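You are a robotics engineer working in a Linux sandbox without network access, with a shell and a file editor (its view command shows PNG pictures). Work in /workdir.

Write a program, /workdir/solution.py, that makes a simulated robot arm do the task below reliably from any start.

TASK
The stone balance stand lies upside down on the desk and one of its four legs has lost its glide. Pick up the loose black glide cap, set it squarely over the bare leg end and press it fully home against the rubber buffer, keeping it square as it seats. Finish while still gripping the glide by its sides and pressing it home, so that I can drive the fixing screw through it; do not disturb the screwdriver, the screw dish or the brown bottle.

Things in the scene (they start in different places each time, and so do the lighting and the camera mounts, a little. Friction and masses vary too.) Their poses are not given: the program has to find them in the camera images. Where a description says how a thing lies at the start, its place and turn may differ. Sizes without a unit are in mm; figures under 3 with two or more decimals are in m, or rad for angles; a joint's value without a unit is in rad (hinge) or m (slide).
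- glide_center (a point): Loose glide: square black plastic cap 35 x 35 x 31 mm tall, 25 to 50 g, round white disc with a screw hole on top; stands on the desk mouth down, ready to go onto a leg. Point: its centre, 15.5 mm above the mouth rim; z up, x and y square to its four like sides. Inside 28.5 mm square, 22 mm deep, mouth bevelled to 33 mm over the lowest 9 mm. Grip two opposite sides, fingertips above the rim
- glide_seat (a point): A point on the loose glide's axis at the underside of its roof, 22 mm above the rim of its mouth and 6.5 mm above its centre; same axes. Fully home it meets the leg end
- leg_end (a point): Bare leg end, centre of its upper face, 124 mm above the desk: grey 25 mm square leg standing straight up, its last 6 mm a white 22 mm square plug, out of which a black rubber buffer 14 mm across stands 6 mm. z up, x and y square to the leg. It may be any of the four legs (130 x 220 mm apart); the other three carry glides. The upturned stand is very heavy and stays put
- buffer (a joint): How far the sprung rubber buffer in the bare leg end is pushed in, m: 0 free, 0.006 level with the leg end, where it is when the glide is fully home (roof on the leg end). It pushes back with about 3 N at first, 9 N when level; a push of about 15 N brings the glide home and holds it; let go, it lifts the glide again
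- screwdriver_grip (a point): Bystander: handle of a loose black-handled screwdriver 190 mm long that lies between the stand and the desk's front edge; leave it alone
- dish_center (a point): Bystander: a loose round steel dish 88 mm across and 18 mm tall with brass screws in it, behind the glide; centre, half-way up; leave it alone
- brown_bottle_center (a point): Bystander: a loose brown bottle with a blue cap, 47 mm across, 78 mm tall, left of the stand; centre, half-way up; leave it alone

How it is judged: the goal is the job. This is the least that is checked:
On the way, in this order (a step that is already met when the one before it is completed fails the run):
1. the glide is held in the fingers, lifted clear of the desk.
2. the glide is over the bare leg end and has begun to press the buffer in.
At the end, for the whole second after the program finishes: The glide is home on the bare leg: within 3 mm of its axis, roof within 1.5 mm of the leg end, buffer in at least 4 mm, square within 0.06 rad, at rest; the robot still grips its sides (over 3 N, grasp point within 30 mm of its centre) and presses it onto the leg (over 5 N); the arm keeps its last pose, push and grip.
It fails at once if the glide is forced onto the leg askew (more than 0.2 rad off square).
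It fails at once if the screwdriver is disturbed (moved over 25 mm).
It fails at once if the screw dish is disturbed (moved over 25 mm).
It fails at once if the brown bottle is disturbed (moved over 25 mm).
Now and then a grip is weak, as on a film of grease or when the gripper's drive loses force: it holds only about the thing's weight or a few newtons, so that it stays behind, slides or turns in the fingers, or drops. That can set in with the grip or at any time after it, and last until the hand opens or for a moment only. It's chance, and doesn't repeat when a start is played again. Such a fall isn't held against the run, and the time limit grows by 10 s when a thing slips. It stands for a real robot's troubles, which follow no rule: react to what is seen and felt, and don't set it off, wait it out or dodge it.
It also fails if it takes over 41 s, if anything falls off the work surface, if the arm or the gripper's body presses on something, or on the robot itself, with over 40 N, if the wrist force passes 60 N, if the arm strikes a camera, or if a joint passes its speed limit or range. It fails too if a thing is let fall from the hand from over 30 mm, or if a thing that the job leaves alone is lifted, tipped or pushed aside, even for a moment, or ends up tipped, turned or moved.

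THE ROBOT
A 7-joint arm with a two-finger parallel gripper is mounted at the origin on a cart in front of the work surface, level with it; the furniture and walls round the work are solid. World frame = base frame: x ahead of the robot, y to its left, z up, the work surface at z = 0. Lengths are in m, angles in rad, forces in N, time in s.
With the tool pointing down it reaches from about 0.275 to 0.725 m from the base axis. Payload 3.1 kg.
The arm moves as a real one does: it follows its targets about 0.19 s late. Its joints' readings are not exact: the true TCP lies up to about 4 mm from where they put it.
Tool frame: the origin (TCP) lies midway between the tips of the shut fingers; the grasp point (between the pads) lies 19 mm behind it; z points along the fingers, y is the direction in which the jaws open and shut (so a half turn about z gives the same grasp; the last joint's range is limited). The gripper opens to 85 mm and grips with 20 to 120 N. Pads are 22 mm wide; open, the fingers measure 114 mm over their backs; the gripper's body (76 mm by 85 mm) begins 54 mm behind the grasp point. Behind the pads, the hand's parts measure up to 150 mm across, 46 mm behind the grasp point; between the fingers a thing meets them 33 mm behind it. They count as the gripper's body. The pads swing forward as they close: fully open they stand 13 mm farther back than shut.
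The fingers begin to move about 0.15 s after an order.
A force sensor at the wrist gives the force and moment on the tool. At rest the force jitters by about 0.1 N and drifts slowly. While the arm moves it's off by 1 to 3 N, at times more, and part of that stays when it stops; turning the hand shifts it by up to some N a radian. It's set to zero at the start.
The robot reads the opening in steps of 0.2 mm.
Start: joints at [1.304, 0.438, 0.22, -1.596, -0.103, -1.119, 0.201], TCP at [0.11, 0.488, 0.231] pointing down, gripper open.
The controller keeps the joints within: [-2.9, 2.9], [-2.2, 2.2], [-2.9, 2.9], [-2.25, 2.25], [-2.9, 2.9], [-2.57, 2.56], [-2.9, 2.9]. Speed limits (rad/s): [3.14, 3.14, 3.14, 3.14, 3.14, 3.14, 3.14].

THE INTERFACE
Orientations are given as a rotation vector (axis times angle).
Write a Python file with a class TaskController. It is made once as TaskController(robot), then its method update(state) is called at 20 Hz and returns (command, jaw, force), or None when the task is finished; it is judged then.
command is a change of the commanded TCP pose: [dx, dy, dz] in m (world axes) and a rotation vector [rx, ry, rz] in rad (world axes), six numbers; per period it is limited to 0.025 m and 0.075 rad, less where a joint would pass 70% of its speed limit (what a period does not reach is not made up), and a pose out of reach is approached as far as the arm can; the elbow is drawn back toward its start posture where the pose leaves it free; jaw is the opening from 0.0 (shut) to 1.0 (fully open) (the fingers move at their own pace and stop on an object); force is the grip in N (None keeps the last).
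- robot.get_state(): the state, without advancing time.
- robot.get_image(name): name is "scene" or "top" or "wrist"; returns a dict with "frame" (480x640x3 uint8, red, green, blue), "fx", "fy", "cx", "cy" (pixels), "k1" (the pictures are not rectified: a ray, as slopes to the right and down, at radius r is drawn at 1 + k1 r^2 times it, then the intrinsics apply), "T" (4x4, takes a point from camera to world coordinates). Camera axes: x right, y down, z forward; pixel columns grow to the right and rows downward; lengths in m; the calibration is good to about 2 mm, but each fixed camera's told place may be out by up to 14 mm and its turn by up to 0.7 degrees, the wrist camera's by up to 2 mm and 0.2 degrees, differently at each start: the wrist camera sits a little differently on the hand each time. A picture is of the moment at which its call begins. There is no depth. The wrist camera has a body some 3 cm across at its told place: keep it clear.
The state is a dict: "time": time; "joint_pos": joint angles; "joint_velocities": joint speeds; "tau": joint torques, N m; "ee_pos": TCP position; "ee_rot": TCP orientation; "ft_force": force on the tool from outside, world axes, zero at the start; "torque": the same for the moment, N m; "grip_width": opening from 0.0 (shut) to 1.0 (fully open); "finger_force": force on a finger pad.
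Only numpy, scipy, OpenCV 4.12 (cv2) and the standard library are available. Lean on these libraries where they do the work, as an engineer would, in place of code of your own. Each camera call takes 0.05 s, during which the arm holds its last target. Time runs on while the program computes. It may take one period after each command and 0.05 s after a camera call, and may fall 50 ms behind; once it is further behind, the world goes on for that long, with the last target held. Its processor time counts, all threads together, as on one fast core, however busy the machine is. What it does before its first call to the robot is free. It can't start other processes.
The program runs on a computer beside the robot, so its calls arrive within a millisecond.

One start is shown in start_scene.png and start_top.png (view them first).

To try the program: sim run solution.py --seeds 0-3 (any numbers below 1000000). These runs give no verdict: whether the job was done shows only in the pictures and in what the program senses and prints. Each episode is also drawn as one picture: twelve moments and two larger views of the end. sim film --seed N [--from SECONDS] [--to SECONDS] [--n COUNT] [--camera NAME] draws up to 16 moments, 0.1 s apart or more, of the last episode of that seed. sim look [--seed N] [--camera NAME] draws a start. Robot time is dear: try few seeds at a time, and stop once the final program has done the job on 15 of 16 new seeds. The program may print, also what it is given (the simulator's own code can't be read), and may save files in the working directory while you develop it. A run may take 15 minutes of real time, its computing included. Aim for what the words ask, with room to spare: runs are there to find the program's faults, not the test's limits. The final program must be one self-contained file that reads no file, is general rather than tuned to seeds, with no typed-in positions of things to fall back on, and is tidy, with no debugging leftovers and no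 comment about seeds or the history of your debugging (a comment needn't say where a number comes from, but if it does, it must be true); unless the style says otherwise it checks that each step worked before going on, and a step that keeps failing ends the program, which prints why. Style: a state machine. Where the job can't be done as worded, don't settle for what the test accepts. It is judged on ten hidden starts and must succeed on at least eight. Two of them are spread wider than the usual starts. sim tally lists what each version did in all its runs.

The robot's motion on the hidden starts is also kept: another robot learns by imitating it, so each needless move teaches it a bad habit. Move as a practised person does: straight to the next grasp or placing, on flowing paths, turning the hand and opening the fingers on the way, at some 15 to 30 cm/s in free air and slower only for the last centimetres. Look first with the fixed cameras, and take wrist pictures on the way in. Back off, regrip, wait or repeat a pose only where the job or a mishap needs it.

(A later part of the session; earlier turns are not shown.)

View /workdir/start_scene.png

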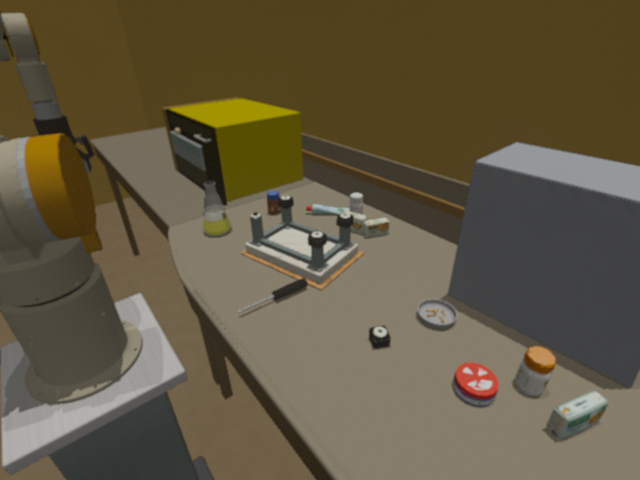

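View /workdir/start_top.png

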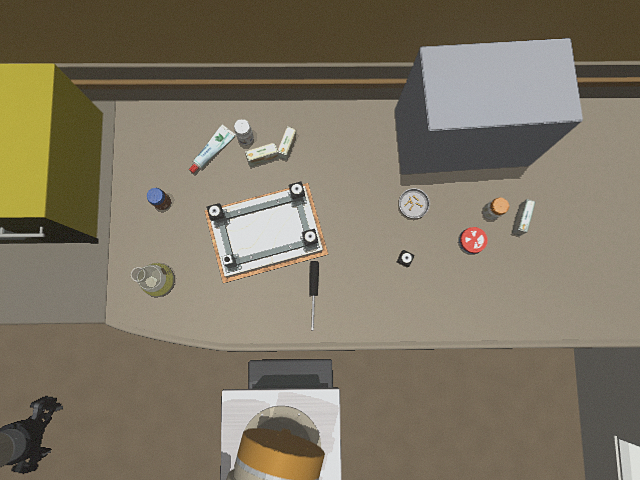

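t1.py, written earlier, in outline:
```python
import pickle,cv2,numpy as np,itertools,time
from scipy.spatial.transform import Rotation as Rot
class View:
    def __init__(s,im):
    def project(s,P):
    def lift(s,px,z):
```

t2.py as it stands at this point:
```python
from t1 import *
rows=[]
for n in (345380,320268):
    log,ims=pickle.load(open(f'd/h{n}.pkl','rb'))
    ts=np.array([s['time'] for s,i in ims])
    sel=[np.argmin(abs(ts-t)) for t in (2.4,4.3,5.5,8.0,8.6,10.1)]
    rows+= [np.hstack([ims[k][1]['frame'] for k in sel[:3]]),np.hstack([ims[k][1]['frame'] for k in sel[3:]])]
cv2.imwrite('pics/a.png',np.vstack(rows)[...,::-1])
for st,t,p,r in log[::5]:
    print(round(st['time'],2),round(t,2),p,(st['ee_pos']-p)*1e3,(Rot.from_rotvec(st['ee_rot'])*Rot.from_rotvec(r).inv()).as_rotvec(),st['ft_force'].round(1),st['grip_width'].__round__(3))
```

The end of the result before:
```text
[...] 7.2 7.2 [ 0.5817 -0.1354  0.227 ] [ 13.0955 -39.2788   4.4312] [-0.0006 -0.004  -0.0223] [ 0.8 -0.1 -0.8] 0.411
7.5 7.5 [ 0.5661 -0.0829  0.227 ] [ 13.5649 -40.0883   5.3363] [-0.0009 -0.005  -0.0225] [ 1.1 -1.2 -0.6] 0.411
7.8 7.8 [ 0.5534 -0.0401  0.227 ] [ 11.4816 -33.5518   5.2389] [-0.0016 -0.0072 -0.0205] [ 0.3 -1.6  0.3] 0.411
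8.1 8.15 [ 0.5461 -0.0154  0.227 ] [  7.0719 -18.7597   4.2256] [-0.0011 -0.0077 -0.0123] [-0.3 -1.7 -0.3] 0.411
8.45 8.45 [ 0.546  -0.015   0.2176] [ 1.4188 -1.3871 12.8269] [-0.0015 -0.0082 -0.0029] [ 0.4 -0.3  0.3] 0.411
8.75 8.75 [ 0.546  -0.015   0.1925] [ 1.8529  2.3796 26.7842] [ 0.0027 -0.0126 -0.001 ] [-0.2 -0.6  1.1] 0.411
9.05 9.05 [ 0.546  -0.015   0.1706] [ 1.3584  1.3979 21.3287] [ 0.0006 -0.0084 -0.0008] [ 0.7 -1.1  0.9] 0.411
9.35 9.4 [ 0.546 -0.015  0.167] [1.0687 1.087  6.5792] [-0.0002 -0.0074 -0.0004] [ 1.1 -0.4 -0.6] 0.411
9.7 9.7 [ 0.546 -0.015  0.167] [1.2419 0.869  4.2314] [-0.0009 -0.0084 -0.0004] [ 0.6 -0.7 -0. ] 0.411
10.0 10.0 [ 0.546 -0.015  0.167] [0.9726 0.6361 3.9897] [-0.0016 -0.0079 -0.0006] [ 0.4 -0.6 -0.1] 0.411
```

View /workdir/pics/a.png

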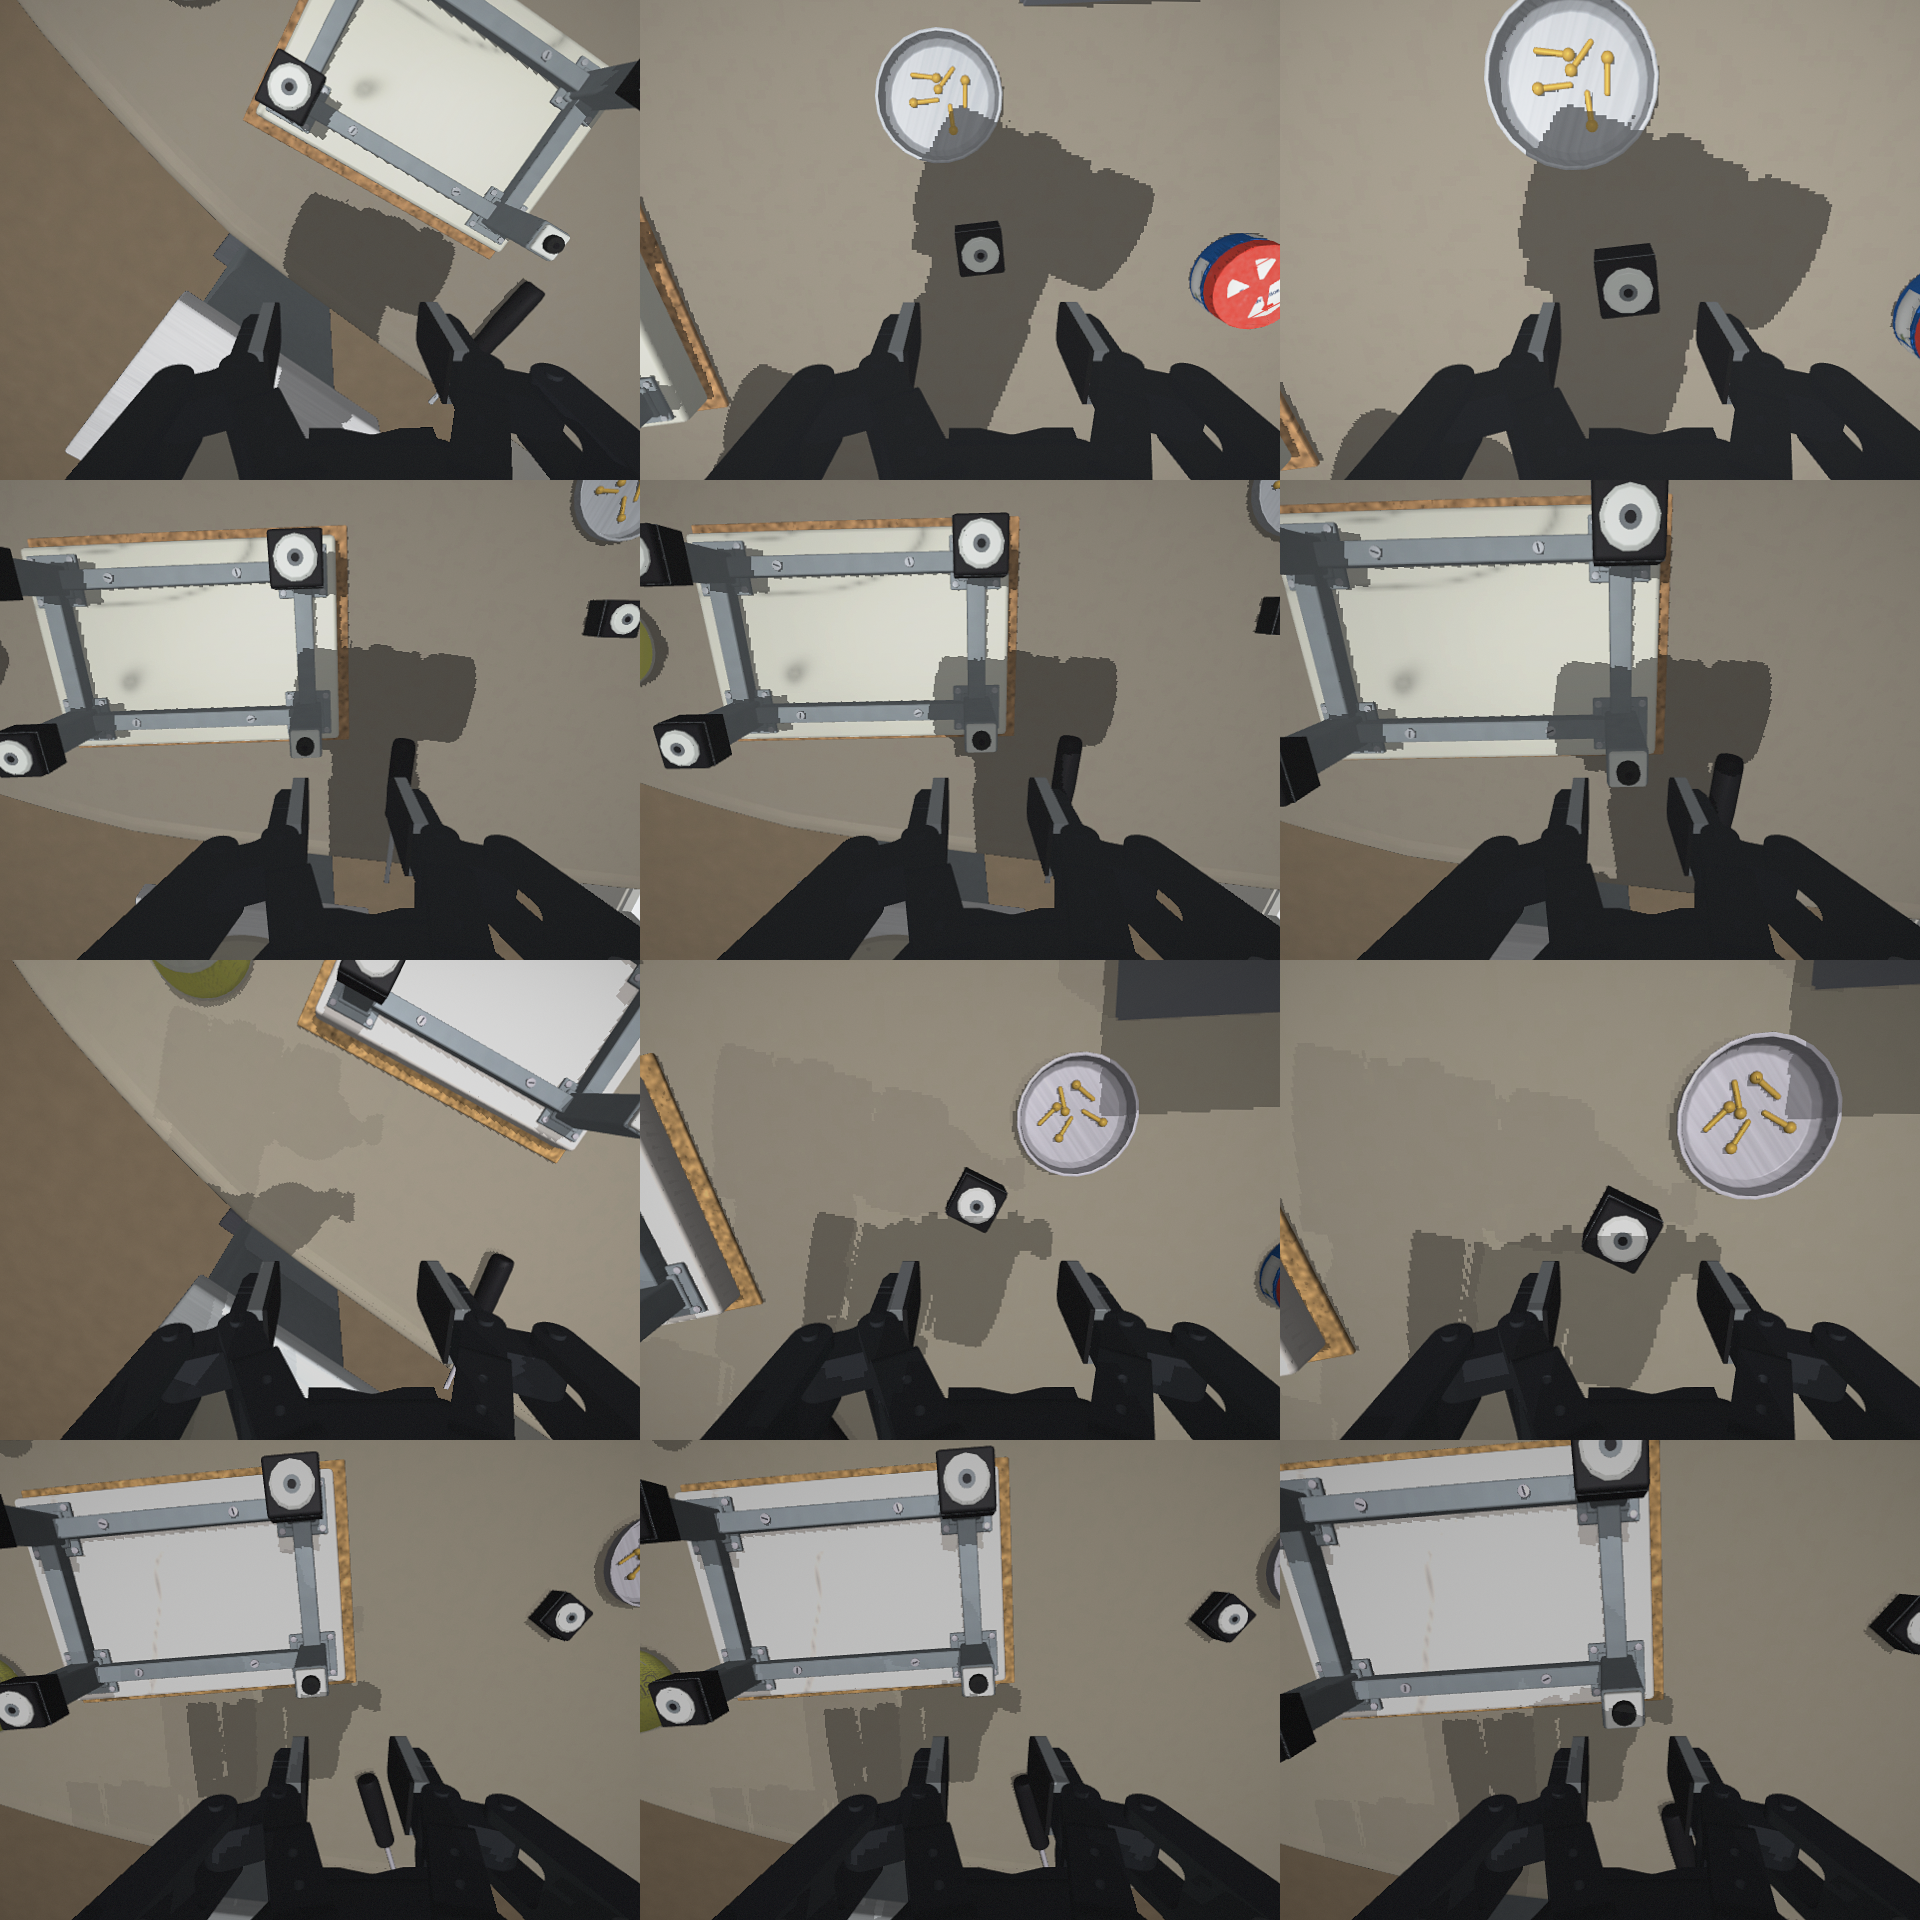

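```bash
cd /workdir; cat > t2.py <<'E'
from t1 import *
rows=[]
for n,pts in ((345380,[(5.5,348,283),(10.1,348,288),(10.1,350,45),(8.6,40,265)]),(320268,[(5.5,342,272),(10.1,343,268),(8.6,326,40),(8.6,40,265)])):
    log,ims=pickle.load(open(f'd/h{n}.pkl','rb'))
    ts=np.array([s['time'] for s,i in ims]);r=[]
    for t,x,y in pts:
        f=ims[np.argmin(abs(ts-t))][1]['frame']
        c=cv2.getRectSubPix(f,(101,101),(x,y)); c=(255*(c/255.)**.6).astype(np.uint8)
        r.append(cv2.resize(c,None,fx=4.5,fy=4.5,interpolation=cv2.INTER_NEAREST))
    rows.append(np.hstack(r))
cv2.imwrite('pics/a.png',np.vstack(rows)[...,::-1])
E
python3 t2.py
```

View /workdir/pics/a.png

View /workdir/pics/film_26_6.png

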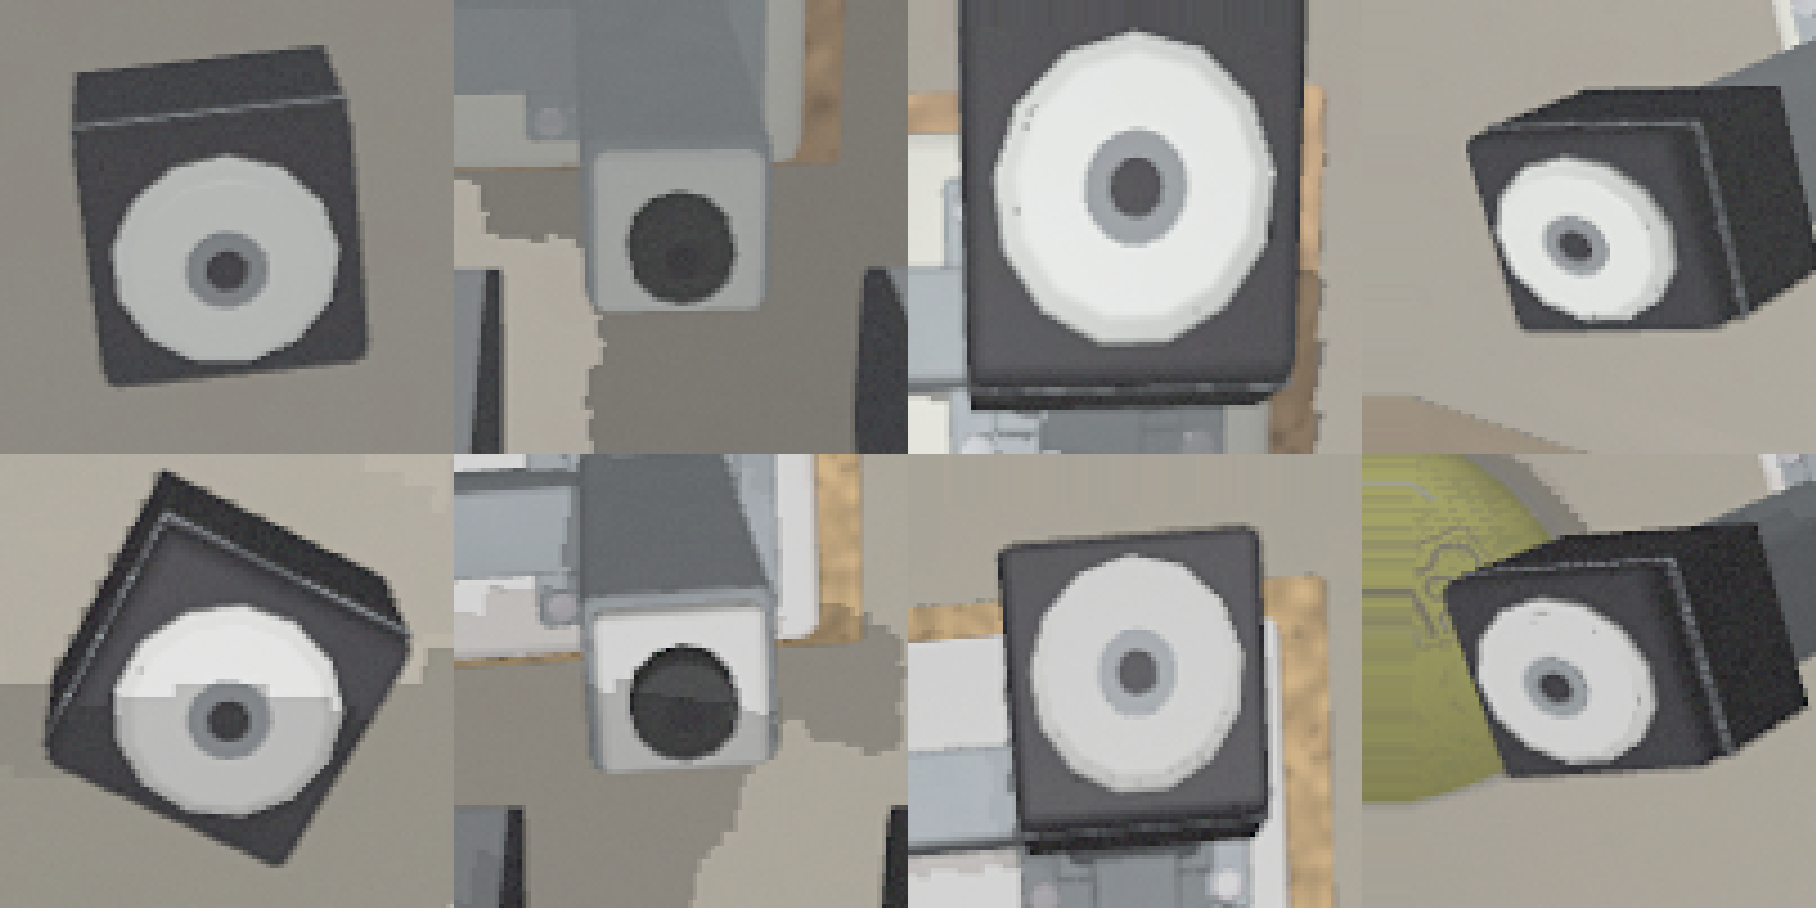

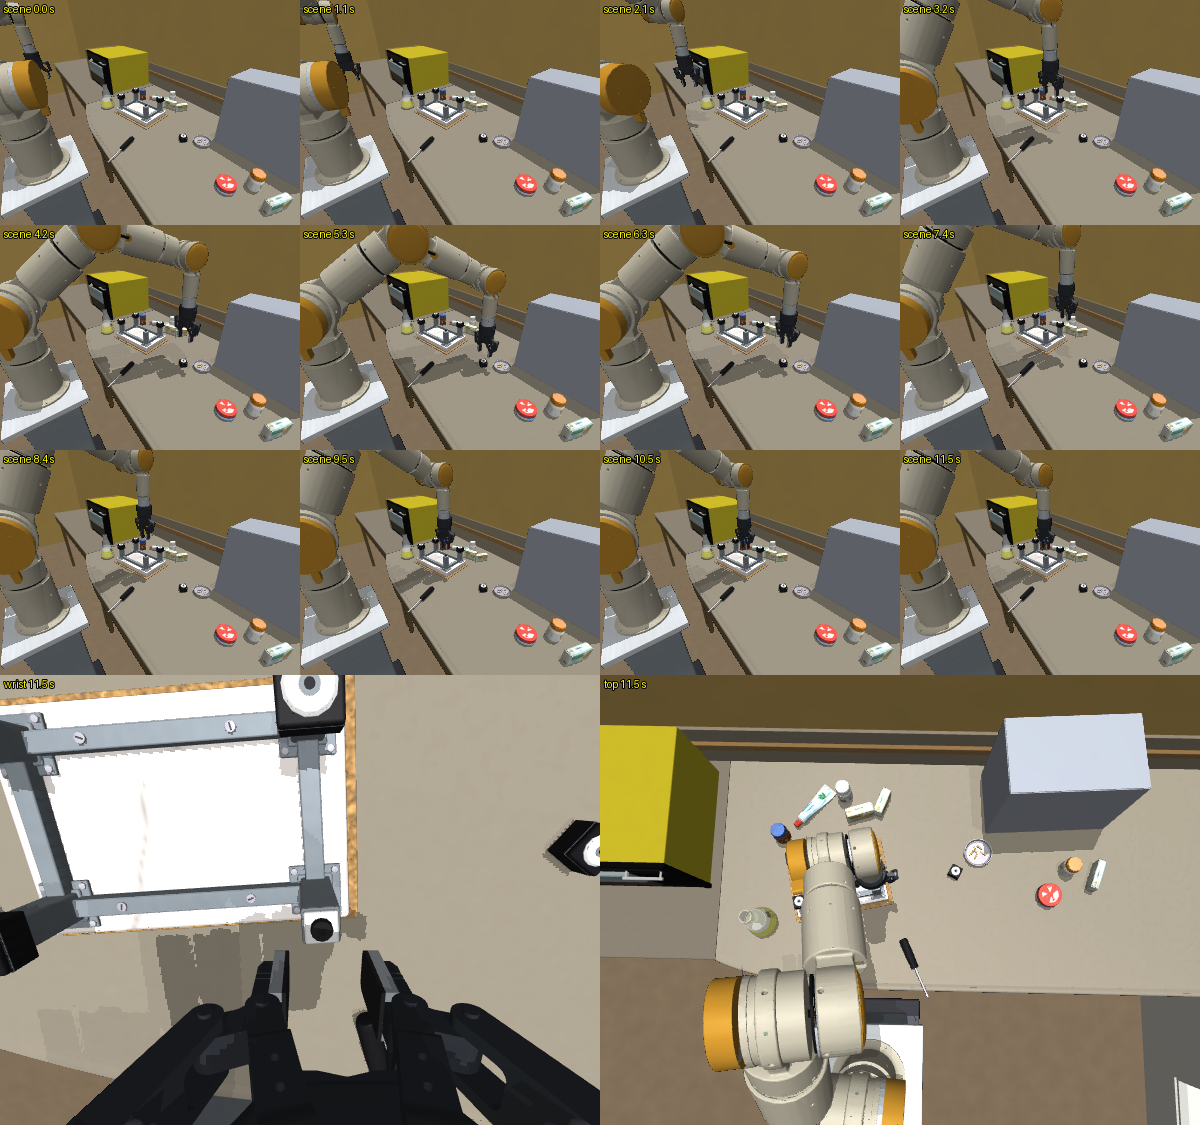

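```bash
cd /workdir; cat > t3.py <<'E'
from t1 import *
from scipy.optimize import least_squares
# measure rings and box by multi-view fit
def ring(r,z,n,sg):
    a=np.arange(n)*2*np.pi/n; N=np.c_[np.cos(a),np.sin(a),0*a]
    return N*r+[0,0,z],np.cross(N,[0,0,1])*sg
def model(d,eye):
    out=[ring(d[0],d[1],28,-1),ring(d[2],.031,12,1),ring(d[3],.031,8,1)]
    s=np.linspace(-.013,.013,8)[:,None]
    for k in range(4):
        n=np.array([np.cos(k*np.pi/2),np.sin(k*np.pi/2),0]);t=np.cross(n,[0,0,1])
        front=eye@n>.0175
        out.append((n*(.0175 if front else d[4])+t*s+[0,0,0 if front else d[5]],np.tile(t,(8,1))))
    return np.vstack([o[0] for o in out]),np.vstack([o[1] for o in out])
def world(x,P): return Rot.from_rotvec([0,0,x[3]]).apply(P)+x[:3]
def meas(v,P,Tn,L):
    p=v.project(P);t=v.project(P+1e-4*Tn)-p;t/=np.linalg.norm(t,axis=1)[:,None]
    n=np.c_[-t[:,1],t[:,0]]
    s=np.arange(-L-1,L+1.01,.5)
    q=(p[:,None]+n[:,None]*s[:,None]).astype(np.float32)
    I=cv2.remap(v.gray,q[...,0],q[...,1],cv2.INTER_LINEAR)
    g=(I[:,4:]-I[:,:-4])*SG
    k=g.argmax(1).clip(2,g.shape[1]-3);i=np.arange(len(k))[:,None];w=g[i,k[:,None]+np.arange(-2,3)].clip(0)+1e-6
    off=s[2:-2][k]+(w*np.arange(-2,3)).sum(1)/w.sum(1)*.5
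    return p+n*off[:,None],n,g.max(1)>10
SG=-1
for n,g0,px in ((345380,0.12,(348,292)),(320268,-.47,(342,281))):
    log,ims=pickle.load(open(f'd/h{n}.pkl','rb'))
    V=[(s['time'],View(i)) for s,i in ims if 3.6<s['time']<6.9]
    v=min(V,key=lambda a:abs(a[0]-5.5))[1]
    x=np.r_[v.lift(px,.031)[:2],0,g0,.0145,.029,.0053,.0028,.0175,.027]
    def PP(x,v,x0):
        P,T=model(x[4:],Rot.from_rotvec([0,0,-x0[3]]).apply(v.p-x0[:3])); return world(x,P),Rot.from_rotvec([0,0,x[3]]).apply(T)
    for L in (6,4,3,2,2):
        M=[meas(v,*PP(x,v,x),L) for t,v in V];x0=x.copy()
        f=lambda x:np.concatenate([((v.project(PP(x,v,x0)[0])-m[0])*m[1]).sum(1)[m[2]] for (t,v),m in zip(V,M)])
        r=least_squares(f,x,loss='cauchy',f_scale=.5,x_scale=1e-3);x=r.x
    print(x*1e3,np.median(abs(r.fun)),len(r.fun)/len(V))
    for t,v in V:
        y=x.copy()
        for L in (6,3,2):
            m=meas(v,*PP(y,v,y),L);y0=y.copy()
            r=least_squares(lambda u:((v.project(PP(np.r_[u,x[4:]],v,y0)[0])-m[0])*m[1]).sum(1)[m[2]],y[:4],loss='cauchy',f_scale=.5,x_scale=1e-3);y[:4]=r.x
        print(round(t,2),(y-x)[:4]*1e3,np.median(abs(r.fun)).round(2),len(r.fun),v.p)
E
python3 t3.py
```

```text
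[ 573.3659 -326.8228   -1.0151  118.8287   14.2238   28.675     5.2274    5.2336   17.6019   26.4116] 0.11361571993210944 80.0
3.85 [-0.7944 -1.0945 -2.6611  0.5607] 0.05 80 [ 0.6417 -0.2703  0.3487]
4.1 [-0.529  -0.4861 -1.4005  0.6216] 0.05 80 [ 0.6559 -0.2987  0.3152]
4.35 [-0.4174 -0.1532 -0.9711 -0.2765] 0.03 80 [ 0.665  -0.3105  0.2804]
4.6 [-0.1616  0.0071 -0.3039  0.4326] 0.05 80 [ 0.6648 -0.3107  0.2453]
4.85 [0.0031 0.0908 0.0888 2.3362] 0.06 80 [ 0.6643 -0.3108  0.2214]
5.1 [0.1544 0.1437 0.3558 1.4947] 0.04 80 [ 0.6642 -0.3108  0.2138]
5.35 [0.185  0.1657 0.3691 0.3636] 0.05 80 [ 0.6635 -0.3104  0.2098]
5.6 [ 0.1934  0.1618  0.3512 -0.7962] 0.05 80 [ 0.664  -0.3107  0.2123]
5.85 [ 0.2317  0.1484  0.3674 -0.5612] 0.05 80 [ 0.6643 -0.3107  0.214 ]
6.1 [ 0.0567  0.0374 -0.1156  1.6185] 0.05 80 [ 0.6625 -0.3095  0.2316]
6.35 [-0.1513 -0.1351 -0.74   -0.3233] 0.04 80 [ 0.6637 -0.3104  0.2751]
6.6 [-0.4932 -0.4536 -1.9145  1.8733] 0.04 80 [ 0.6607 -0.3054  0.3233]
6.85 [-0.5637 -0.984  -2.6335 -0.8609] 0.04 80 [ 0.6496 -0.2824  0.3629]
[ 615.8571 -255.6282   -0.0128 -471.6581   14.074    28.9303    5.2516    2.6823   17.5828   26.0632] 0.2161379188979192 80.0
3.85 [-0.4674 -0.9407 -0.8337 -0.1317] 0.1 80 [ 0.6744 -0.2068  0.3478]
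4.1 [-0.585  -0.6574 -1.5292 -3.7175] 0.05 80 [ 0.6903 -0.2328  0.3147]
4.35 [-0.3928 -0.2621 -0.7808 -1.1357] 0.05 80 [ 0.6998 -0.2427  0.2803]
4.6 [-0.1422 -0.0086 -0.1286  1.8589] 0.05 80 [ 0.6996 -0.2428  0.2453]
4.85 [ 0.1176  0.1493  0.2938 -0.681 ] 0.07 80 [ 0.6991 -0.2429  0.2214]
5.1 [ 0.0936  0.1885  0.1813 -0.1603] 0.07 80 [ 0.6989 -0.2429  0.2139]
5.35 [0.227  0.2252 0.4261 0.4764] 0.08 80 [ 0.6983 -0.2426  0.2101]
5.6 [ 0.2302  0.2324  0.4498 -1.0425] 0.08 80 [ 0.6986 -0.2428  0.2121]
5.85 [ 0.2088  0.2292  0.3408 -0.7065] 0.08 80 [ 0.699  -0.2427  0.214 ]
6.1 [0.0894 0.0533 0.0224 1.3746] 0.07 80 [ 0.6971 -0.2417  0.2315]
6.35 [-0.1258 -0.2525 -0.5819  0.1478] 0.05 80 [ 0.6984 -0.2425  0.2751]
6.6 [-0.336  -0.5885 -1.22   -1.5837] 0.06 80 [ 0.6966 -0.2379  0.323 ]
6.85 [-0.3189 -1.0203 -1.2415  1.212 ] 0.08 80 [ 0.6906 -0.2208  0.3631]
```

```bash
cd /workdir; cat > t4.py <<'E'
from t1 import *
from scipy.optimize import least_squares
from scipy.signal import lfilter
for n in (345380,320268):
    log,ims=pickle.load(open(f'd/h{n}.pkl','rb'))
    ts=np.array([l[0]['time'] for l in log]);tc=np.array([l[1] for l in log]);C=np.array([l[2] for l in log]);M=np.array([l[0]['ee_pos'] for l in log])
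    g=np.arange(0,10.3,.002)
    def f(x):
        U=C[(np.searchsorted(tc,g,side='right')-1).clip(0)]-C[0]
        for tau in x[1:3]:
            a=np.exp(-.002/abs(tau));U=lfilter([1-a],[1,-a],U,axis=0)
        P=np.stack([np.interp(ts-x[0],g,U[:,k]) for k in range(3)],1)+C[0]+x[3:]
        return (M-P)[10:].ravel()
    r=least_squares(f,[.05,.06,.08,0,0,0]);print(r.x,r.fun.reshape(-1,3).std(0))
    print((r.fun.reshape(-1,3)[::6]*1e3).round(1).T)
E
python3 t4.py
```

```text
[0.109  0.0546 0.0546 0.0015 0.0002 0.005 ] [0.001  0.0014 0.0016]
[[ 0.1 -0.1  1.1  1.6  1.9  0.7  1.3  0.4 -0.1 -0.5 -2.1  0.5 -0.2 -0.9 -0.9  1.  -0.8 -0.2 -1.1  0.2  0.6  0.3  0.7 -0.7 -0.5 -0.2 -0.4]
 [ 0.6 -0.4 -0.7 -0.6 -0.3  0.3  0.9  0.3  0.7  0.7  1.   0.7  0.8  1.   0.9  0.4  1.  -6.8 -2.9 -1.9 -2.  -0.3 -0.1  1.4  0.9  0.8  0.6]
 [-1.3 -0.9 -0.4 -0.   0.2  0.8  0.9  1.3  0.8 -0.4 -1.3 -0.4 -1.3 -2.5 -2.4 -0.8  1.1  3.3  2.2  3.2  3.5  0.6 -0.6 -1.9 -1.3 -0.8 -1.1]]
[ 0.1081  0.0516 -0.0516  0.001   0.0009  0.0044] [0.0009 0.0012 0.0009]
[[ 0.1  0.1  1.2  1.5  1.6  0.3  0.5 -0.8 -1.  -1.4 -2.8  1.   0.3 -0.3 -0.5  1.5 -0.3 -0.6 -0.4 -0.2  0.1  0.3  0.6 -0.1 -0.   0.3 -0. ]
 [ 0.3 -0.3 -0.4 -0.3 -0.1  1.2  0.9  1.   0.3 -0.1 -0.4  0.1  0.   0.1  0.2 -0.1  0.1 -4.4  1.8  1.3  0.7 -0.5 -1.4  0.8  0.2 -0.  -0.3]
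 [-0.7 -0.3 -0.1 -0.1  0.2  1.1  1.1  1.1  0.7 -0.1 -0.4  1.  -0.1 -1.6 -2.2 -0.6  0.6 -0.1 -0.7  0.7  0.9 -0.3 -0.1 -0.5 -0.4 -0.2 -0.4]]
```

```bash
cd /workdir; cat > vis.py <<'E'
"""Put the loose glide on the bare leg of the upturned stand and hold it pressed home.

The top camera finds the stand and the glide.  On the way in, the wrist camera refines
them by fitting their edges, and it watches how the glide sits in the fingers.  The last
millimetres onto the leg are done by feel.
"""
import itertools
from collections import deque, namedtuple

import cv2
import numpy as np
from scipy.optimize import least_squares
from scipy.spatial.transform import Rotation as Rot

# Parts (m).  A glide's frame is at its centre, the stand's on the bare leg end.
GLIDE_HALF = 0.0175
GLIDE_RIM, GLIDE_SEAT, GLIDE_SHOULDER, GLIDE_TOP = -0.0155, 0.0065, 0.0107, 0.0155
DISC_RADIUS, DISC_Z, COUNTERSINK_RADIUS = 0.0141, 0.0133, 0.00525
LEG_HEIGHT, LEG_SPACING = 0.124, (0.130, 0.220)
PLUG_HALF, BUFFER_RADIUS, BUFFER_HEIGHT = 0.011, 0.007, 0.006

UP = np.array([0.0, 0.0, 1.0])
QUARTER = np.pi / 2


# ---------------------------------------------------------------- geometry

class Pose(namedtuple("Pose", "p R")):
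    """A rigid transform: position and rotation matrix."""

    def apply(self, points):
        return points @ self.R.T + self.p

    def inv(self):
        return Pose(-self.p @ self.R, self.R.T)

    def __matmul__(self, other):
        return Pose(self.apply(other.p), self.R @ other.R)

    def nudged(self, step):
        """This pose moved (first three) and turned (last three) in its own axes."""
        return self @ Pose(step[:3], turn(step[3:]))

    @property
    def yaw(self):
        return np.arctan2(self.R[1, 0], self.R[0, 0])


def turn(rotvec):
    return cv2.Rodrigues(np.asarray(rotvec, float))[0]


def rotvec_of(matrix):
    return Rot.from_matrix(matrix).as_rotvec()


def upright(point, yaw):
    return Pose(np.asarray(point, float), turn(UP * yaw))


def heading(yaw):
    return np.array([np.cos(yaw), np.sin(yaw), 0.0])


def wrap(angle, period=2 * np.pi):
    return (angle + period / 2) % period - period / 2


def limited(vector, length):
    return vector * min(1.0, length / (np.linalg.norm(vector) + 1e-12))


# ---------------------------------------------------------------- edge models
# A model maps the camera's place, in the part's frame, to the edges seen from there:
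# rows of [point, tangent], the tangent running anticlockwise round the darker side.

def circle_edge(radius, z, count, dark_inside):
    angle = np.arange(count) * 2 * np.pi / count
    radial = np.c_[np.cos(angle), np.sin(angle), np.zeros(count)]
    return np.c_[radius * radial + z * UP, np.cross(UP, radial) * (1 if dark_inside else -1)]


def box_edges(half, bottom, top):
    """A box's edges for each ordered pair of adjoining faces, and the planes of its faces."""
    centre, size = UP * (bottom + top) / 2, np.array([half, half, (top - bottom) / 2])
    normals = np.vstack([np.eye(3), -np.eye(3)])
    edges = {}
    for i, j in itertools.permutations(range(6), 2):
        tangent = np.cross(normals[i], normals[j])
        if tangent.any():
            along = np.linspace(-0.72, 0.72, 7)[:, None] * tangent
            edges[i, j] = np.c_[centre + (normals[i] + normals[j] + along) * size, np.tile(tangent, (7, 1))]
    return edges, normals, normals @ centre + abs(normals) @ size


CAP_EDGES, CAP_NORMALS, CAP_OFFSETS = box_edges(GLIDE_HALF, GLIDE_RIM, GLIDE_SHOULDER)
DISC_EDGES = np.vstack([circle_edge(DISC_RADIUS, DISC_Z, 28, False),
                        circle_edge(COUNTERSINK_RADIUS, GLIDE_TOP, 12, True)])
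PLUG_EDGES = np.vstack([edge for (i, _), edge in box_edges(PLUG_HALF, -0.006, 0.0)[0].items()
                        if i == 2]) * [1, 1, 1, -1, -1, -1]


def glide_model(eye):
    facing = CAP_NORMALS @ eye > CAP_OFFSETS
    edges = [edge for (i, j), edge in CAP_EDGES.items() if facing[i] and not facing[j]]
    if eye[2] > 0.5 * np.linalg.norm(eye):
        edges.append(DISC_EDGES)
    return np.vstack(edges)


def held_glide_model(eye):
    """The glide without the edges that lie against the pads (its y axis joins the pads)."""
    edges = glide_model(eye)
    return edges[abs(edges[:, 1]) < GLIDE_HALF - 0.001]


def leg_model(eye):
    buffer = circle_edge(BUFFER_RADIUS, 0.0, 24, True)
    buffer[buffer[:, :2] @ eye[:2] < 0, 2] = BUFFER_HEIGHT
    return np.vstack([buffer, PLUG_EDGES])


# ---------------------------------------------------------------- vision

Fit = namedtuple("Fit", "pose support")     # support: share of the edges found in place


class View:
    """One picture with its calibration."""

    def __init__(self, image):
        self.rgb = image["frame"]
        self.grey = cv2.cvtColor(self.rgb, cv2.COLOR_RGB2GRAY).astype(np.float32)
        self.focal = np.array([image["fx"], image["fy"]])
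        self.centre = np.array([image["cx"], image["cy"]])
        self.k1 = image["k1"]
        T = np.asarray(image["T"])
        self.pose = Pose(T[:3, 3], T[:3, :3])

    def project(self, points):
        local = (points - self.pose.p) @ self.pose.R
        slope = local[..., :2] / local[..., 2:]
        return slope * (1 + self.k1 * (slope ** 2).sum(-1, keepdims=True)) * self.focal + self.centre

    def shows(self, points, margin):
        pixel = self.project(points)
        return ((pixel > margin) & (pixel < np.array(self.grey.shape[::-1]) - margin)).all(-1)

    @staticmethod
    def sample(image, pixels):
        return cv2.remap(image, pixels.astype(np.float32), None, cv2.INTER_LINEAR,
                         borderMode=cv2.BORDER_REPLICATE)

    def find(self, template, centre, half_size, step, count):
        """Best matches, as (score, point), of a template on the level plane through centre.

        template(x, y) is the brightness at offsets from the middle of the feature.
        """
        axis = np.arange(-half_size, half_size, step)
        plane = np.stack(np.meshgrid(axis, axis, [0.0]), -1)[:, :, 0] + centre
        picture = np.log(self.sample(self.grey, self.project(plane)) + 30)
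        pattern = template(step)
        score = cv2.matchTemplate(picture, pattern, cv2.TM_CCOEFF_NORMED)
        peaks = np.argwhere(score == cv2.dilate(score, np.ones(pattern.shape, np.uint8)))
        peaks = peaks[np.argsort(-score[tuple(peaks.T)])[:count]]
        return [(score[tuple(peak)], plane[tuple(peak + len(pattern) // 2)]) for peak in peaks]

    def seek_edges(self, pose, edges, reach):
        """Search across the projected edges; returns pixels found, normals, offsets, contrasts."""
        pixel = self.project(pose.apply(edges[:, :3]))
        tangent = self.project(pose.apply(edges[:, :3] + 1e-4 * edges[:, 3:])) - pixel
        normal = tangent[:, ::-1] * [-1, 1] / np.linalg.norm(tangent, axis=1, keepdims=True)
        across = np.arange(-reach - 2, reach + 2.1, 0.5)
        profile = self.sample(self.grey, pixel[:, None] + normal[:, None] * across[:, None])
        rise = (profile[:, 4:] - profile[:, :-4]).clip(1e-3)
        contrast = (rise / (profile[:, 4:] + 15))[:, 2:-2]
        best = (contrast * (1 - 0.3 * (across[4:-4] / reach) ** 2)).argmax(1)
        rows, window = np.arange(len(edges)), best[:, None] + np.arange(5)
        offset = np.average(across[2:-2][window], weights=rise[rows[:, None], window], axis=1)
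        return pixel + normal * offset[:, None], normal, offset, contrast[rows, best]

    def fit(self, model, pose, sigma, reaches=(6, 3, 2), visible=None):
        """Refine a pose on the picture's edges; sigma is its doubt along and about its own axes."""
        sigma = np.asarray(sigma)
        edges = model(pose.inv().apply(self.pose.p))
        points = pose.apply(edges[:, :3])
        keep = self.shows(points, 6)
        if visible is not None:
            keep &= visible(points)
        if keep.sum() < 20:
            return Fit(pose, 0.0)
        edges, x = edges[keep], np.zeros(6)
        for reach in reaches:
            found, normal, _, contrast = self.seek_edges(pose.nudged(x * sigma), edges, reach)
            weight = (contrast > 0.1) / (0.25 * reach)

            def misfit(x):
                pixel = self.project(pose.nudged(x * sigma).apply(edges[:, :3]))
                error = ((pixel - found) * normal).sum(1) * weight
                return np.r_[error / (1 + error ** 2) ** 0.375, x]

            x = least_squares(misfit, x, method="lm", ftol=1e-3, xtol=1e-3, x_scale=1.0).x
        pose = pose.nudged(x * sigma)
        _, _, offset, contrast = self.seek_edges(pose, edges, 2)
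        return Fit(pose, np.mean((abs(offset) < 0.8) & (contrast > 0.1)))

    def best_yaw(self, point):
        """The turn of an upright glide at which its outline has the most contrast."""
        def contrast(yaw):
            pose = upright(point, yaw)
            _, _, offset, strength = self.seek_edges(pose, glide_model(pose.inv().apply(self.pose.p)), 2)
            return np.mean(strength / (1 + offset ** 2))
        return max(np.arange(12) * QUARTER / 12, key=contrast)


def template(half_size, brightness):
    """Makes a function that draws brightness(x, y) at a given size of pixel."""
    def draw(step):
        size = 2 * int(round(half_size / step - 0.5)) + 1
        axis = (np.arange(4 * size) - (4 * size - 1) / 2) * step / 4
        fine = brightness(*np.meshgrid(axis, axis)).astype(np.float32)
        return cv2.resize(fine, (size, size), interpolation=cv2.INTER_AREA)
    return draw


DISC = template(0.017, lambda x, y: np.interp(
    np.hypot(x, y), [0.0025, 0.003, 0.005, 0.0055, 0.0138, 0.0143], [0.1, 0.6, 0.6, 1, 1, 0.1]))
BUFFER = template(0.011, lambda x, y: np.hypot(x, y) > BUFFER_RADIUS)


class Stand:
    """The pose of the bare leg end, and the other three leg ends in its frame."""

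    def __init__(self, pose, others):
        self.pose, self.others = pose, others

    def model(self, eye):
        edges = [leg_model(eye)]
        for leg in self.others:
            edges.append(DISC_EDGES[::2] + np.r_[leg - GLIDE_SEAT * UP, 0, 0, 0])
        return np.vstack(edges)

    def distance(self, point):
        """Level distance of a point from the rectangle of the legs."""
        local = self.pose.inv().apply(point)[:2]
        corners = np.vstack([self.others[:, :2], [0, 0]])
        return np.linalg.norm(local - local.clip(corners.min(0), corners.max(0)))


WORK_CENTRE, WORK_HALF = np.array([0.5, -0.08, 0.0]), 0.5       # the part of the desk searched


def find_stand(view):
    """Three discs on the corners of the legs' rectangle, and the buffer on the fourth."""
    z = LEG_HEIGHT + GLIDE_TOP - GLIDE_SEAT
    discs = view.find(DISC, WORK_CENTRE + z * UP, WORK_HALF, 0.0025, 10)
    best, best_score = None, 0.0
    for (s0, corner), (s1, short), (s2, long) in itertools.permutations(discs, 3):
        a, b = short - corner, long - corner
        side = np.sign(np.cross(a, b)[2])
        yaw = np.arctan2(*(a + side * np.cross(b, UP))[1::-1])
        legs = np.array([[-1, -side, 0], [0, -side, 0], [-1, 0, 0]]) * np.r_[LEG_SPACING, 0]
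        ends = np.array([corner, short, long]) - legs @ turn(UP * yaw).T
        if np.ptp(ends, axis=0).max() > 0.012:
            continue
        end = np.r_[ends.mean(0)[:2], LEG_HEIGHT]
        match = view.find(BUFFER, end + 0.003 * UP, 0.018, 0.002, 1)[0][0]
        if match > 0.5 and s0 + s1 + s2 + match > best_score:
            best, best_score = Stand(upright(end, yaw), legs), s0 + s1 + s2 + match
    if best is not None:
        best.pose = view.fit(best.model, best.pose, [0.005, 0.005, 1e-4, 1e-4, 1e-4, 0.03], (2,)).pose
    return best


def find_glide(view, stand, centre, half_size, step):
    """The loose glide, upright on the desk near centre: a disc that is on none of the legs."""
    legs = view.project(stand.pose.apply(np.vstack([stand.others, np.zeros(3)])))
    on_leg = 0.03 * view.focal[0] / (view.pose.p[2] - LEG_HEIGHT)
    for score, point in view.find(DISC, np.r_[centre[:2], GLIDE_TOP - GLIDE_RIM], half_size, step, 6):
        if score > 0.62 and np.linalg.norm(legs - view.project(point), axis=1).min() > on_leg:
            point = point - GLIDE_TOP * UP
            return upright(point, view.best_yaw(point))
    return None
E
cat > t5.py <<'E'
from vis import *
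import pickle,time
np.set_printoptions(precision=4,suppress=True,linewidth=160)
out=[]
for i in range(16):
    v=View(pickle.load(open(f'd/s{i}.pkl','rb'))['top']);t=time.time()
    s=find_stand(v);g=find_glide(v,s,WORK_CENTRE,WORK_HALF,.0025)
    f=v.fit(glide_model,g,[.003,.003,1e-4,1e-4,1e-4,.2],(2,2));t=time.time()-t
    print(i,s.pose.p,round(s.pose.yaw,3),g.p,round(g.yaw,2),round(f.pose.yaw,2),round(f.support,2),round(t,3),np.round([a for a,b in v.find(DISC,WORK_CENTRE+.031*UP,.5,.0025,7)],2),v.find(BUFFER,s.pose.p+.003*UP,.018,.002,1)[0][0])
for n,k in ((345380,0),(320268,6)):
    v=View(pickle.load(open(f'd/s{k}.pkl','rb'))['top']);s=find_stand(v);g=find_glide(v,s,WORK_CENTRE,WORK_HALF,.0025)
    log,ims=pickle.load(open(f'd/h{n}.pkl','rb'))
    for st,im in ims:
        t=time.time();v=View(im)
        if 3<st['time']<6:
            a=find_glide(v,s,g.p,.06,.001)
            if a is None: print(st['time'],None);continue
            f=v.fit(glide_model,a,[.005,.005,.003,1e-4,1e-4,.2]);print(round(st['time'],2),f.pose.p,f.pose.yaw,f.support,time.time()-t)
        if st['time']>7.2:
            sc,p=v.find(BUFFER,s.pose.p+.003*UP,.045,.001,1)[0]
            for m in (s.model,leg_model):
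              f=v.fit(m,Pose(p-.003*UP,s.pose.R),[.005,.005,.004,1e-4,1e-4,.03]);print('leg',round(st['time'],2),round(sc,2),f.pose.p,round(f.pose.yaw,3),round(f.support,2),round(time.time()-t,3),end=' | ')
            print()
E
python3 t5.py
```

```text
0 [ 0.4544 -0.0357  0.124 ] -2.981 [ 0.5825 -0.3225  0.0155] 0.13 0.12 0.99 0.394 [0.92 0.87 0.86 0.83 0.66 0.65 0.65] 0.90987015
1 [ 0.5012 -0.0603  0.124 ] -2.875 [ 0.505  -0.36    0.0155] 1.18 1.12 0.99 0.162 [0.89 0.88 0.87 0.85 0.65 0.64 0.63] 0.8674372
2 [0.4941 0.0735 0.124 ] 3.141 [ 0.5725 -0.285   0.0155] 1.44 1.43 0.98 0.164 [0.9  0.89 0.87 0.87 0.63 0.61 0.61] 0.9468855
3 [ 0.4464 -0.1115  0.124 ] -2.947 [ 0.6075 -0.26    0.0155] 1.31 1.37 1.0 0.186 [0.93 0.93 0.88 0.85 0.78 0.63 0.63] 0.88548917
4 [ 0.6328 -0.071   0.124 ] -0.036 [ 0.5    -0.3225  0.0155] 0.52 0.5 1.0 0.187 [0.91 0.9  0.89 0.84 0.84 0.61 0.58] 0.88920295
5 [ 0.5331 -0.1082  0.124 ] -0.063 [ 0.54   -0.3775  0.0155] 0.39 0.45 0.98 0.206 [0.91 0.87 0.85 0.84 0.67 0.61 0.61] 0.91246593
6 [ 0.5473 -0.0157  0.124 ] -2.916 [ 0.62   -0.255   0.0155] 1.18 1.12 1.0 0.177 [0.9  0.88 0.86 0.83 0.75 0.6  0.6 ] 0.94973946
7 [0.4808 0.1458 0.124 ] -2.925 [ 0.5275 -0.425   0.0155] 1.05 0.97 0.96 0.166 [0.9  0.86 0.85 0.84 0.72 0.64 0.63] 0.92863995
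8 [0.5687 0.1069 0.124 ] 0.169 [ 0.48   -0.3325  0.0155] 0.26 0.25 0.99 0.16 [0.91 0.9  0.9  0.87 0.81 0.62 0.6 ] 0.90295744
9 [0.5146 0.0898 0.124 ] -2.979 [ 0.625  -0.36    0.0155] 0.52 0.53 0.99 0.156 [0.88 0.88 0.87 0.84 0.61 0.6  0.58] 0.9167177
10 [0.4204 0.0921 0.124 ] -2.873 [ 0.4075 -0.2925  0.0155] 1.31 1.36 0.98 0.172 [0.95 0.93 0.92 0.92 0.7  0.67 0.66] 0.90024453
11 [ 0.4418 -0.1285  0.124 ] -2.877 [ 0.38   -0.3275  0.0155] 1.44 1.51 0.98 0.16 [0.91 0.91 0.87 0.85 0.67 0.62 0.61] 0.87389356
12 [0.5409 0.1813 0.124 ] 2.942 [ 0.4975 -0.3975  0.0155] 1.05 0.99 0.99 0.163 [0.88 0.88 0.87 0.85 0.78 0.64 0.64] 0.9139148
13 [ 0.6797 -0.0649  0.124 ] -0.147 [ 0.47   -0.3275  0.0155] 1.05 1.0 0.95 0.161 [0.91 0.9  0.9  0.9  0.74 0.67 0.66] 0.93659055
14 [0.541  0.1459 0.124 ] 0.224 [ 0.42   -0.2825  0.0155] 0.65 0.63 0.99 0.199 [0.89 0.88 0.88 0.86 0.67 0.65 0.64] 0.9125944
15 [ 0.4489 -0.1062  0.124 ] 2.87 [ 0.455  -0.43    0.0155] 0.65 0.7 0.94 0.168 [0.91 0.89 0.87 0.86 0.7  0.65 0.63] 0.91847616
3.1 [ 0.5735 -0.3287  0.015 ] 0.12589124364870413 1.0 0.014966011047363281
3.35 [ 0.5732 -0.3286  0.0141] 0.1191371619309139 0.9878048780487805 0.01505732536315918
3.6 [ 0.573  -0.3282  0.0135] 0.11617066511690927 1.0 0.01947164535522461
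3.85 [ 0.573  -0.3276  0.014 ] 0.12352217798791493 1.0 0.015758991241455078
4.1 [ 0.5732 -0.3271  0.0144] 0.11790845973080494 1.0 0.015243291854858398
4.35 [ 0.5734 -0.3269  0.0148] 0.1149322080460263 1.0 0.01539921760559082
4.6 [ 0.5735 -0.3268  0.0151] 0.1189788007668286 1.0 0.015241622924804688
4.85 [ 0.5737 -0.3266  0.0153] 0.11755805903507013 1.0 0.015887022018432617
5.1 [ 0.5738 -0.3266  0.0155] 0.11809873634992282 1.0 0.02484893798828125
5.35 [ 0.5738 -0.3266  0.0155] 0.11722252194789425 1.0 0.024124622344970703
5.6 [ 0.5739 -0.3266  0.0155] 0.11803662752896912 1.0 0.023751020431518555
5.85 [ 0.5738 -0.3266  0.0155] 0.11701531618966816 1.0 0.023311138153076172
leg 7.35 0.84 [ 0.4447 -0.0401  0.1238] -2.973 0.81 0.016 | leg 7.35 0.84 [ 0.4416 -0.0375  0.1191] -2.975 0.81 0.031 | 
leg 7.6 0.89 [ 0.4447 -0.0404  0.1238] -2.971 0.92 0.014 | leg 7.6 0.89 [ 0.4413 -0.0383  0.1177] -2.977 0.96 0.031 | 
leg 7.85 0.91 [ 0.4449 -0.0408  0.1237] -2.97 0.83 0.014 | leg 7.85 0.91 [ 0.442  -0.0397  0.118 ] -2.98 0.9 0.026 | 
leg 8.1 0.96 [ 0.4451 -0.0405  0.1237] -2.973 0.74 0.018 | leg 8.1 0.96 [ 0.4432 -0.0408  0.1188] -2.987 0.58 0.038 | 
leg 8.35 0.94 [ 0.4451 -0.0405  0.1238] -2.973 0.89 0.017 | leg 8.35 0.94 [ 0.4449 -0.0406  0.1225] -2.977 0.83 0.029 | 
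leg 8.6 0.94 [ 0.4451 -0.0405  0.1238] -2.973 0.87 0.017 | leg 8.6 0.94 [ 0.445  -0.0406  0.1229] -2.975 0.83 0.029 | 
leg 8.85 0.93 [ 0.4451 -0.0403  0.1239] -2.973 0.84 0.017 | leg 8.85 0.93 [ 0.4452 -0.0403  0.1237] -2.975 0.77 0.032 | 
leg 9.1 0.91 [ 0.4452 -0.0402  0.1237] -2.974 0.79 0.014 | leg 9.1 0.91 [ 0.4443 -0.0405  0.1217] -2.974 0.71 0.029 | 
leg 9.35 0.91 [ 0.4452 -0.0401  0.1236] -2.974 0.75 0.016 | leg 9.35 0.91 [ 0.4447 -0.0403  0.1227] -2.975 0.67 0.033 | 
leg 9.6 0.91 [ 0.4453 -0.0401  0.1236] -2.974 0.72 0.013 | leg 9.6 0.91 [ 0.4443 -0.0404  0.122 ] -2.974 0.71 0.024 | 
leg 9.85 0.9 [ 0.4452 -0.0401  0.1237] -2.974 0.72 0.013 | leg 9.85 0.9 [ 0.4443 -0.0404  0.122 ] -2.976 0.69 0.025 | 
leg 10.1 0.9 [ 0.4452 -0.0401  0.1237] -2.974 0.71 0.012 | leg 10.1 0.9 [ 0.4443 -0.0404  0.1219] -2.971 0.63 0.024 | 
3.1 [ 0.6162 -0.2585  0.0144] 1.0985410727038443 0.9878048780487805 0.019526004791259766
3.35 [ 0.6157 -0.2579  0.0141] 1.0993478936388128 0.9634146341463414 0.01942729949951172
3.6 [ 0.6154 -0.2572  0.0144] 1.1033106215588258 0.9390243902439024 0.019207477569580078
3.85 [ 0.6152 -0.2567  0.0141] 1.0967662202907624 0.9878048780487805 0.019467830657958984
4.1 [ 0.6153 -0.2563  0.0143] 1.0986181478944526 1.0 0.01997208595275879
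4.35 [ 0.6154 -0.2559  0.0146] 1.102578887530608 1.0 0.019275665283203125
4.6 [ 0.6155 -0.2557  0.0147] 1.101988278677571 0.9878048780487805 0.016791105270385742
4.85 [ 0.6157 -0.2556  0.0152] 1.1008435155938494 0.9878048780487805 0.015673160552978516
5.1 [ 0.6158 -0.2555  0.0155] 1.1003577546510723 0.9878048780487805 0.01708364486694336
5.35 [ 0.6159 -0.2554  0.0156] 1.1055441458157507 1.0 0.01577591896057129
5.6 [ 0.6158 -0.2555  0.0153] 1.1013617500895105 0.9878048780487805 0.020818233489990234
5.85 [ 0.6158 -0.2555  0.0154] 1.1029371694318226 0.9878048780487805 0.018813610076904297
leg 7.35 0.88 [ 0.5478 -0.0157  0.1243] -2.925 0.69 0.016 | leg 7.35 0.88 [ 0.5441 -0.0124  0.1168] -2.923 0.77 0.028 | 
leg 7.6 0.88 [ 0.5478 -0.016   0.1243] -2.924 0.85 0.016 | leg 7.6 0.88 [ 0.5444 -0.0139  0.1167] -2.926 0.96 0.03 | 
leg 7.85 0.91 [ 0.548  -0.016   0.1243] -2.924 0.81 0.022 | leg 7.85 0.91 [ 0.5445 -0.0151  0.1156] -2.927 1.0 0.034 | 
leg 8.1 0.9 [ 0.548  -0.0161  0.1246] -2.925 0.88 0.016 | leg 8.1 0.9 [ 0.5454 -0.0163  0.1174] -2.925 1.0 0.028 | 
leg 8.35 0.91 [ 0.5481 -0.0161  0.1246] -2.925 0.87 0.013 | leg 8.35 0.91 [ 0.5455 -0.0168  0.1171] -2.926 1.0 0.024 | 
leg 8.6 0.9 [ 0.5481 -0.0161  0.1248] -2.925 0.89 0.016 | leg 8.6 0.9 [ 0.5457 -0.0168  0.1178] -2.921 1.0 0.03 | 
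leg 8.85 0.89 [ 0.5482 -0.016   0.1248] -2.925 0.86 0.017 | leg 8.85 0.89 [ 0.5455 -0.0168  0.1177] -2.924 1.0 0.033 | 
leg 9.1 0.88 [ 0.5482 -0.0157  0.1247] -2.926 0.8 0.018 | leg 9.1 0.88 [ 0.5456 -0.0166  0.1186] -2.924 0.98 0.035 | 
leg 9.35 0.9 [ 0.5484 -0.0157  0.125 ] -2.925 0.71 0.025 | leg 9.35 0.9 [ 0.5456 -0.0165  0.1189] -2.926 0.98 0.043 | 
leg 9.6 0.9 [ 0.5484 -0.0156  0.1249] -2.925 0.74 0.019 | leg 9.6 0.9 [ 0.5456 -0.0165  0.119 ] -2.924 0.94 0.03 | 
leg 9.85 0.9 [ 0.5483 -0.0155  0.1249] -2.925 0.69 0.019 | leg 9.85 0.9 [ 0.5457 -0.0165  0.1191] -2.928 0.96 0.032 | 
leg 10.1 0.89 [ 0.5484 -0.0156  0.125 ] -2.925 0.73 0.02 | leg 10.1 0.89 [ 0.5457 -0.0164  0.1192] -2.93 0.98 0.034 |
```

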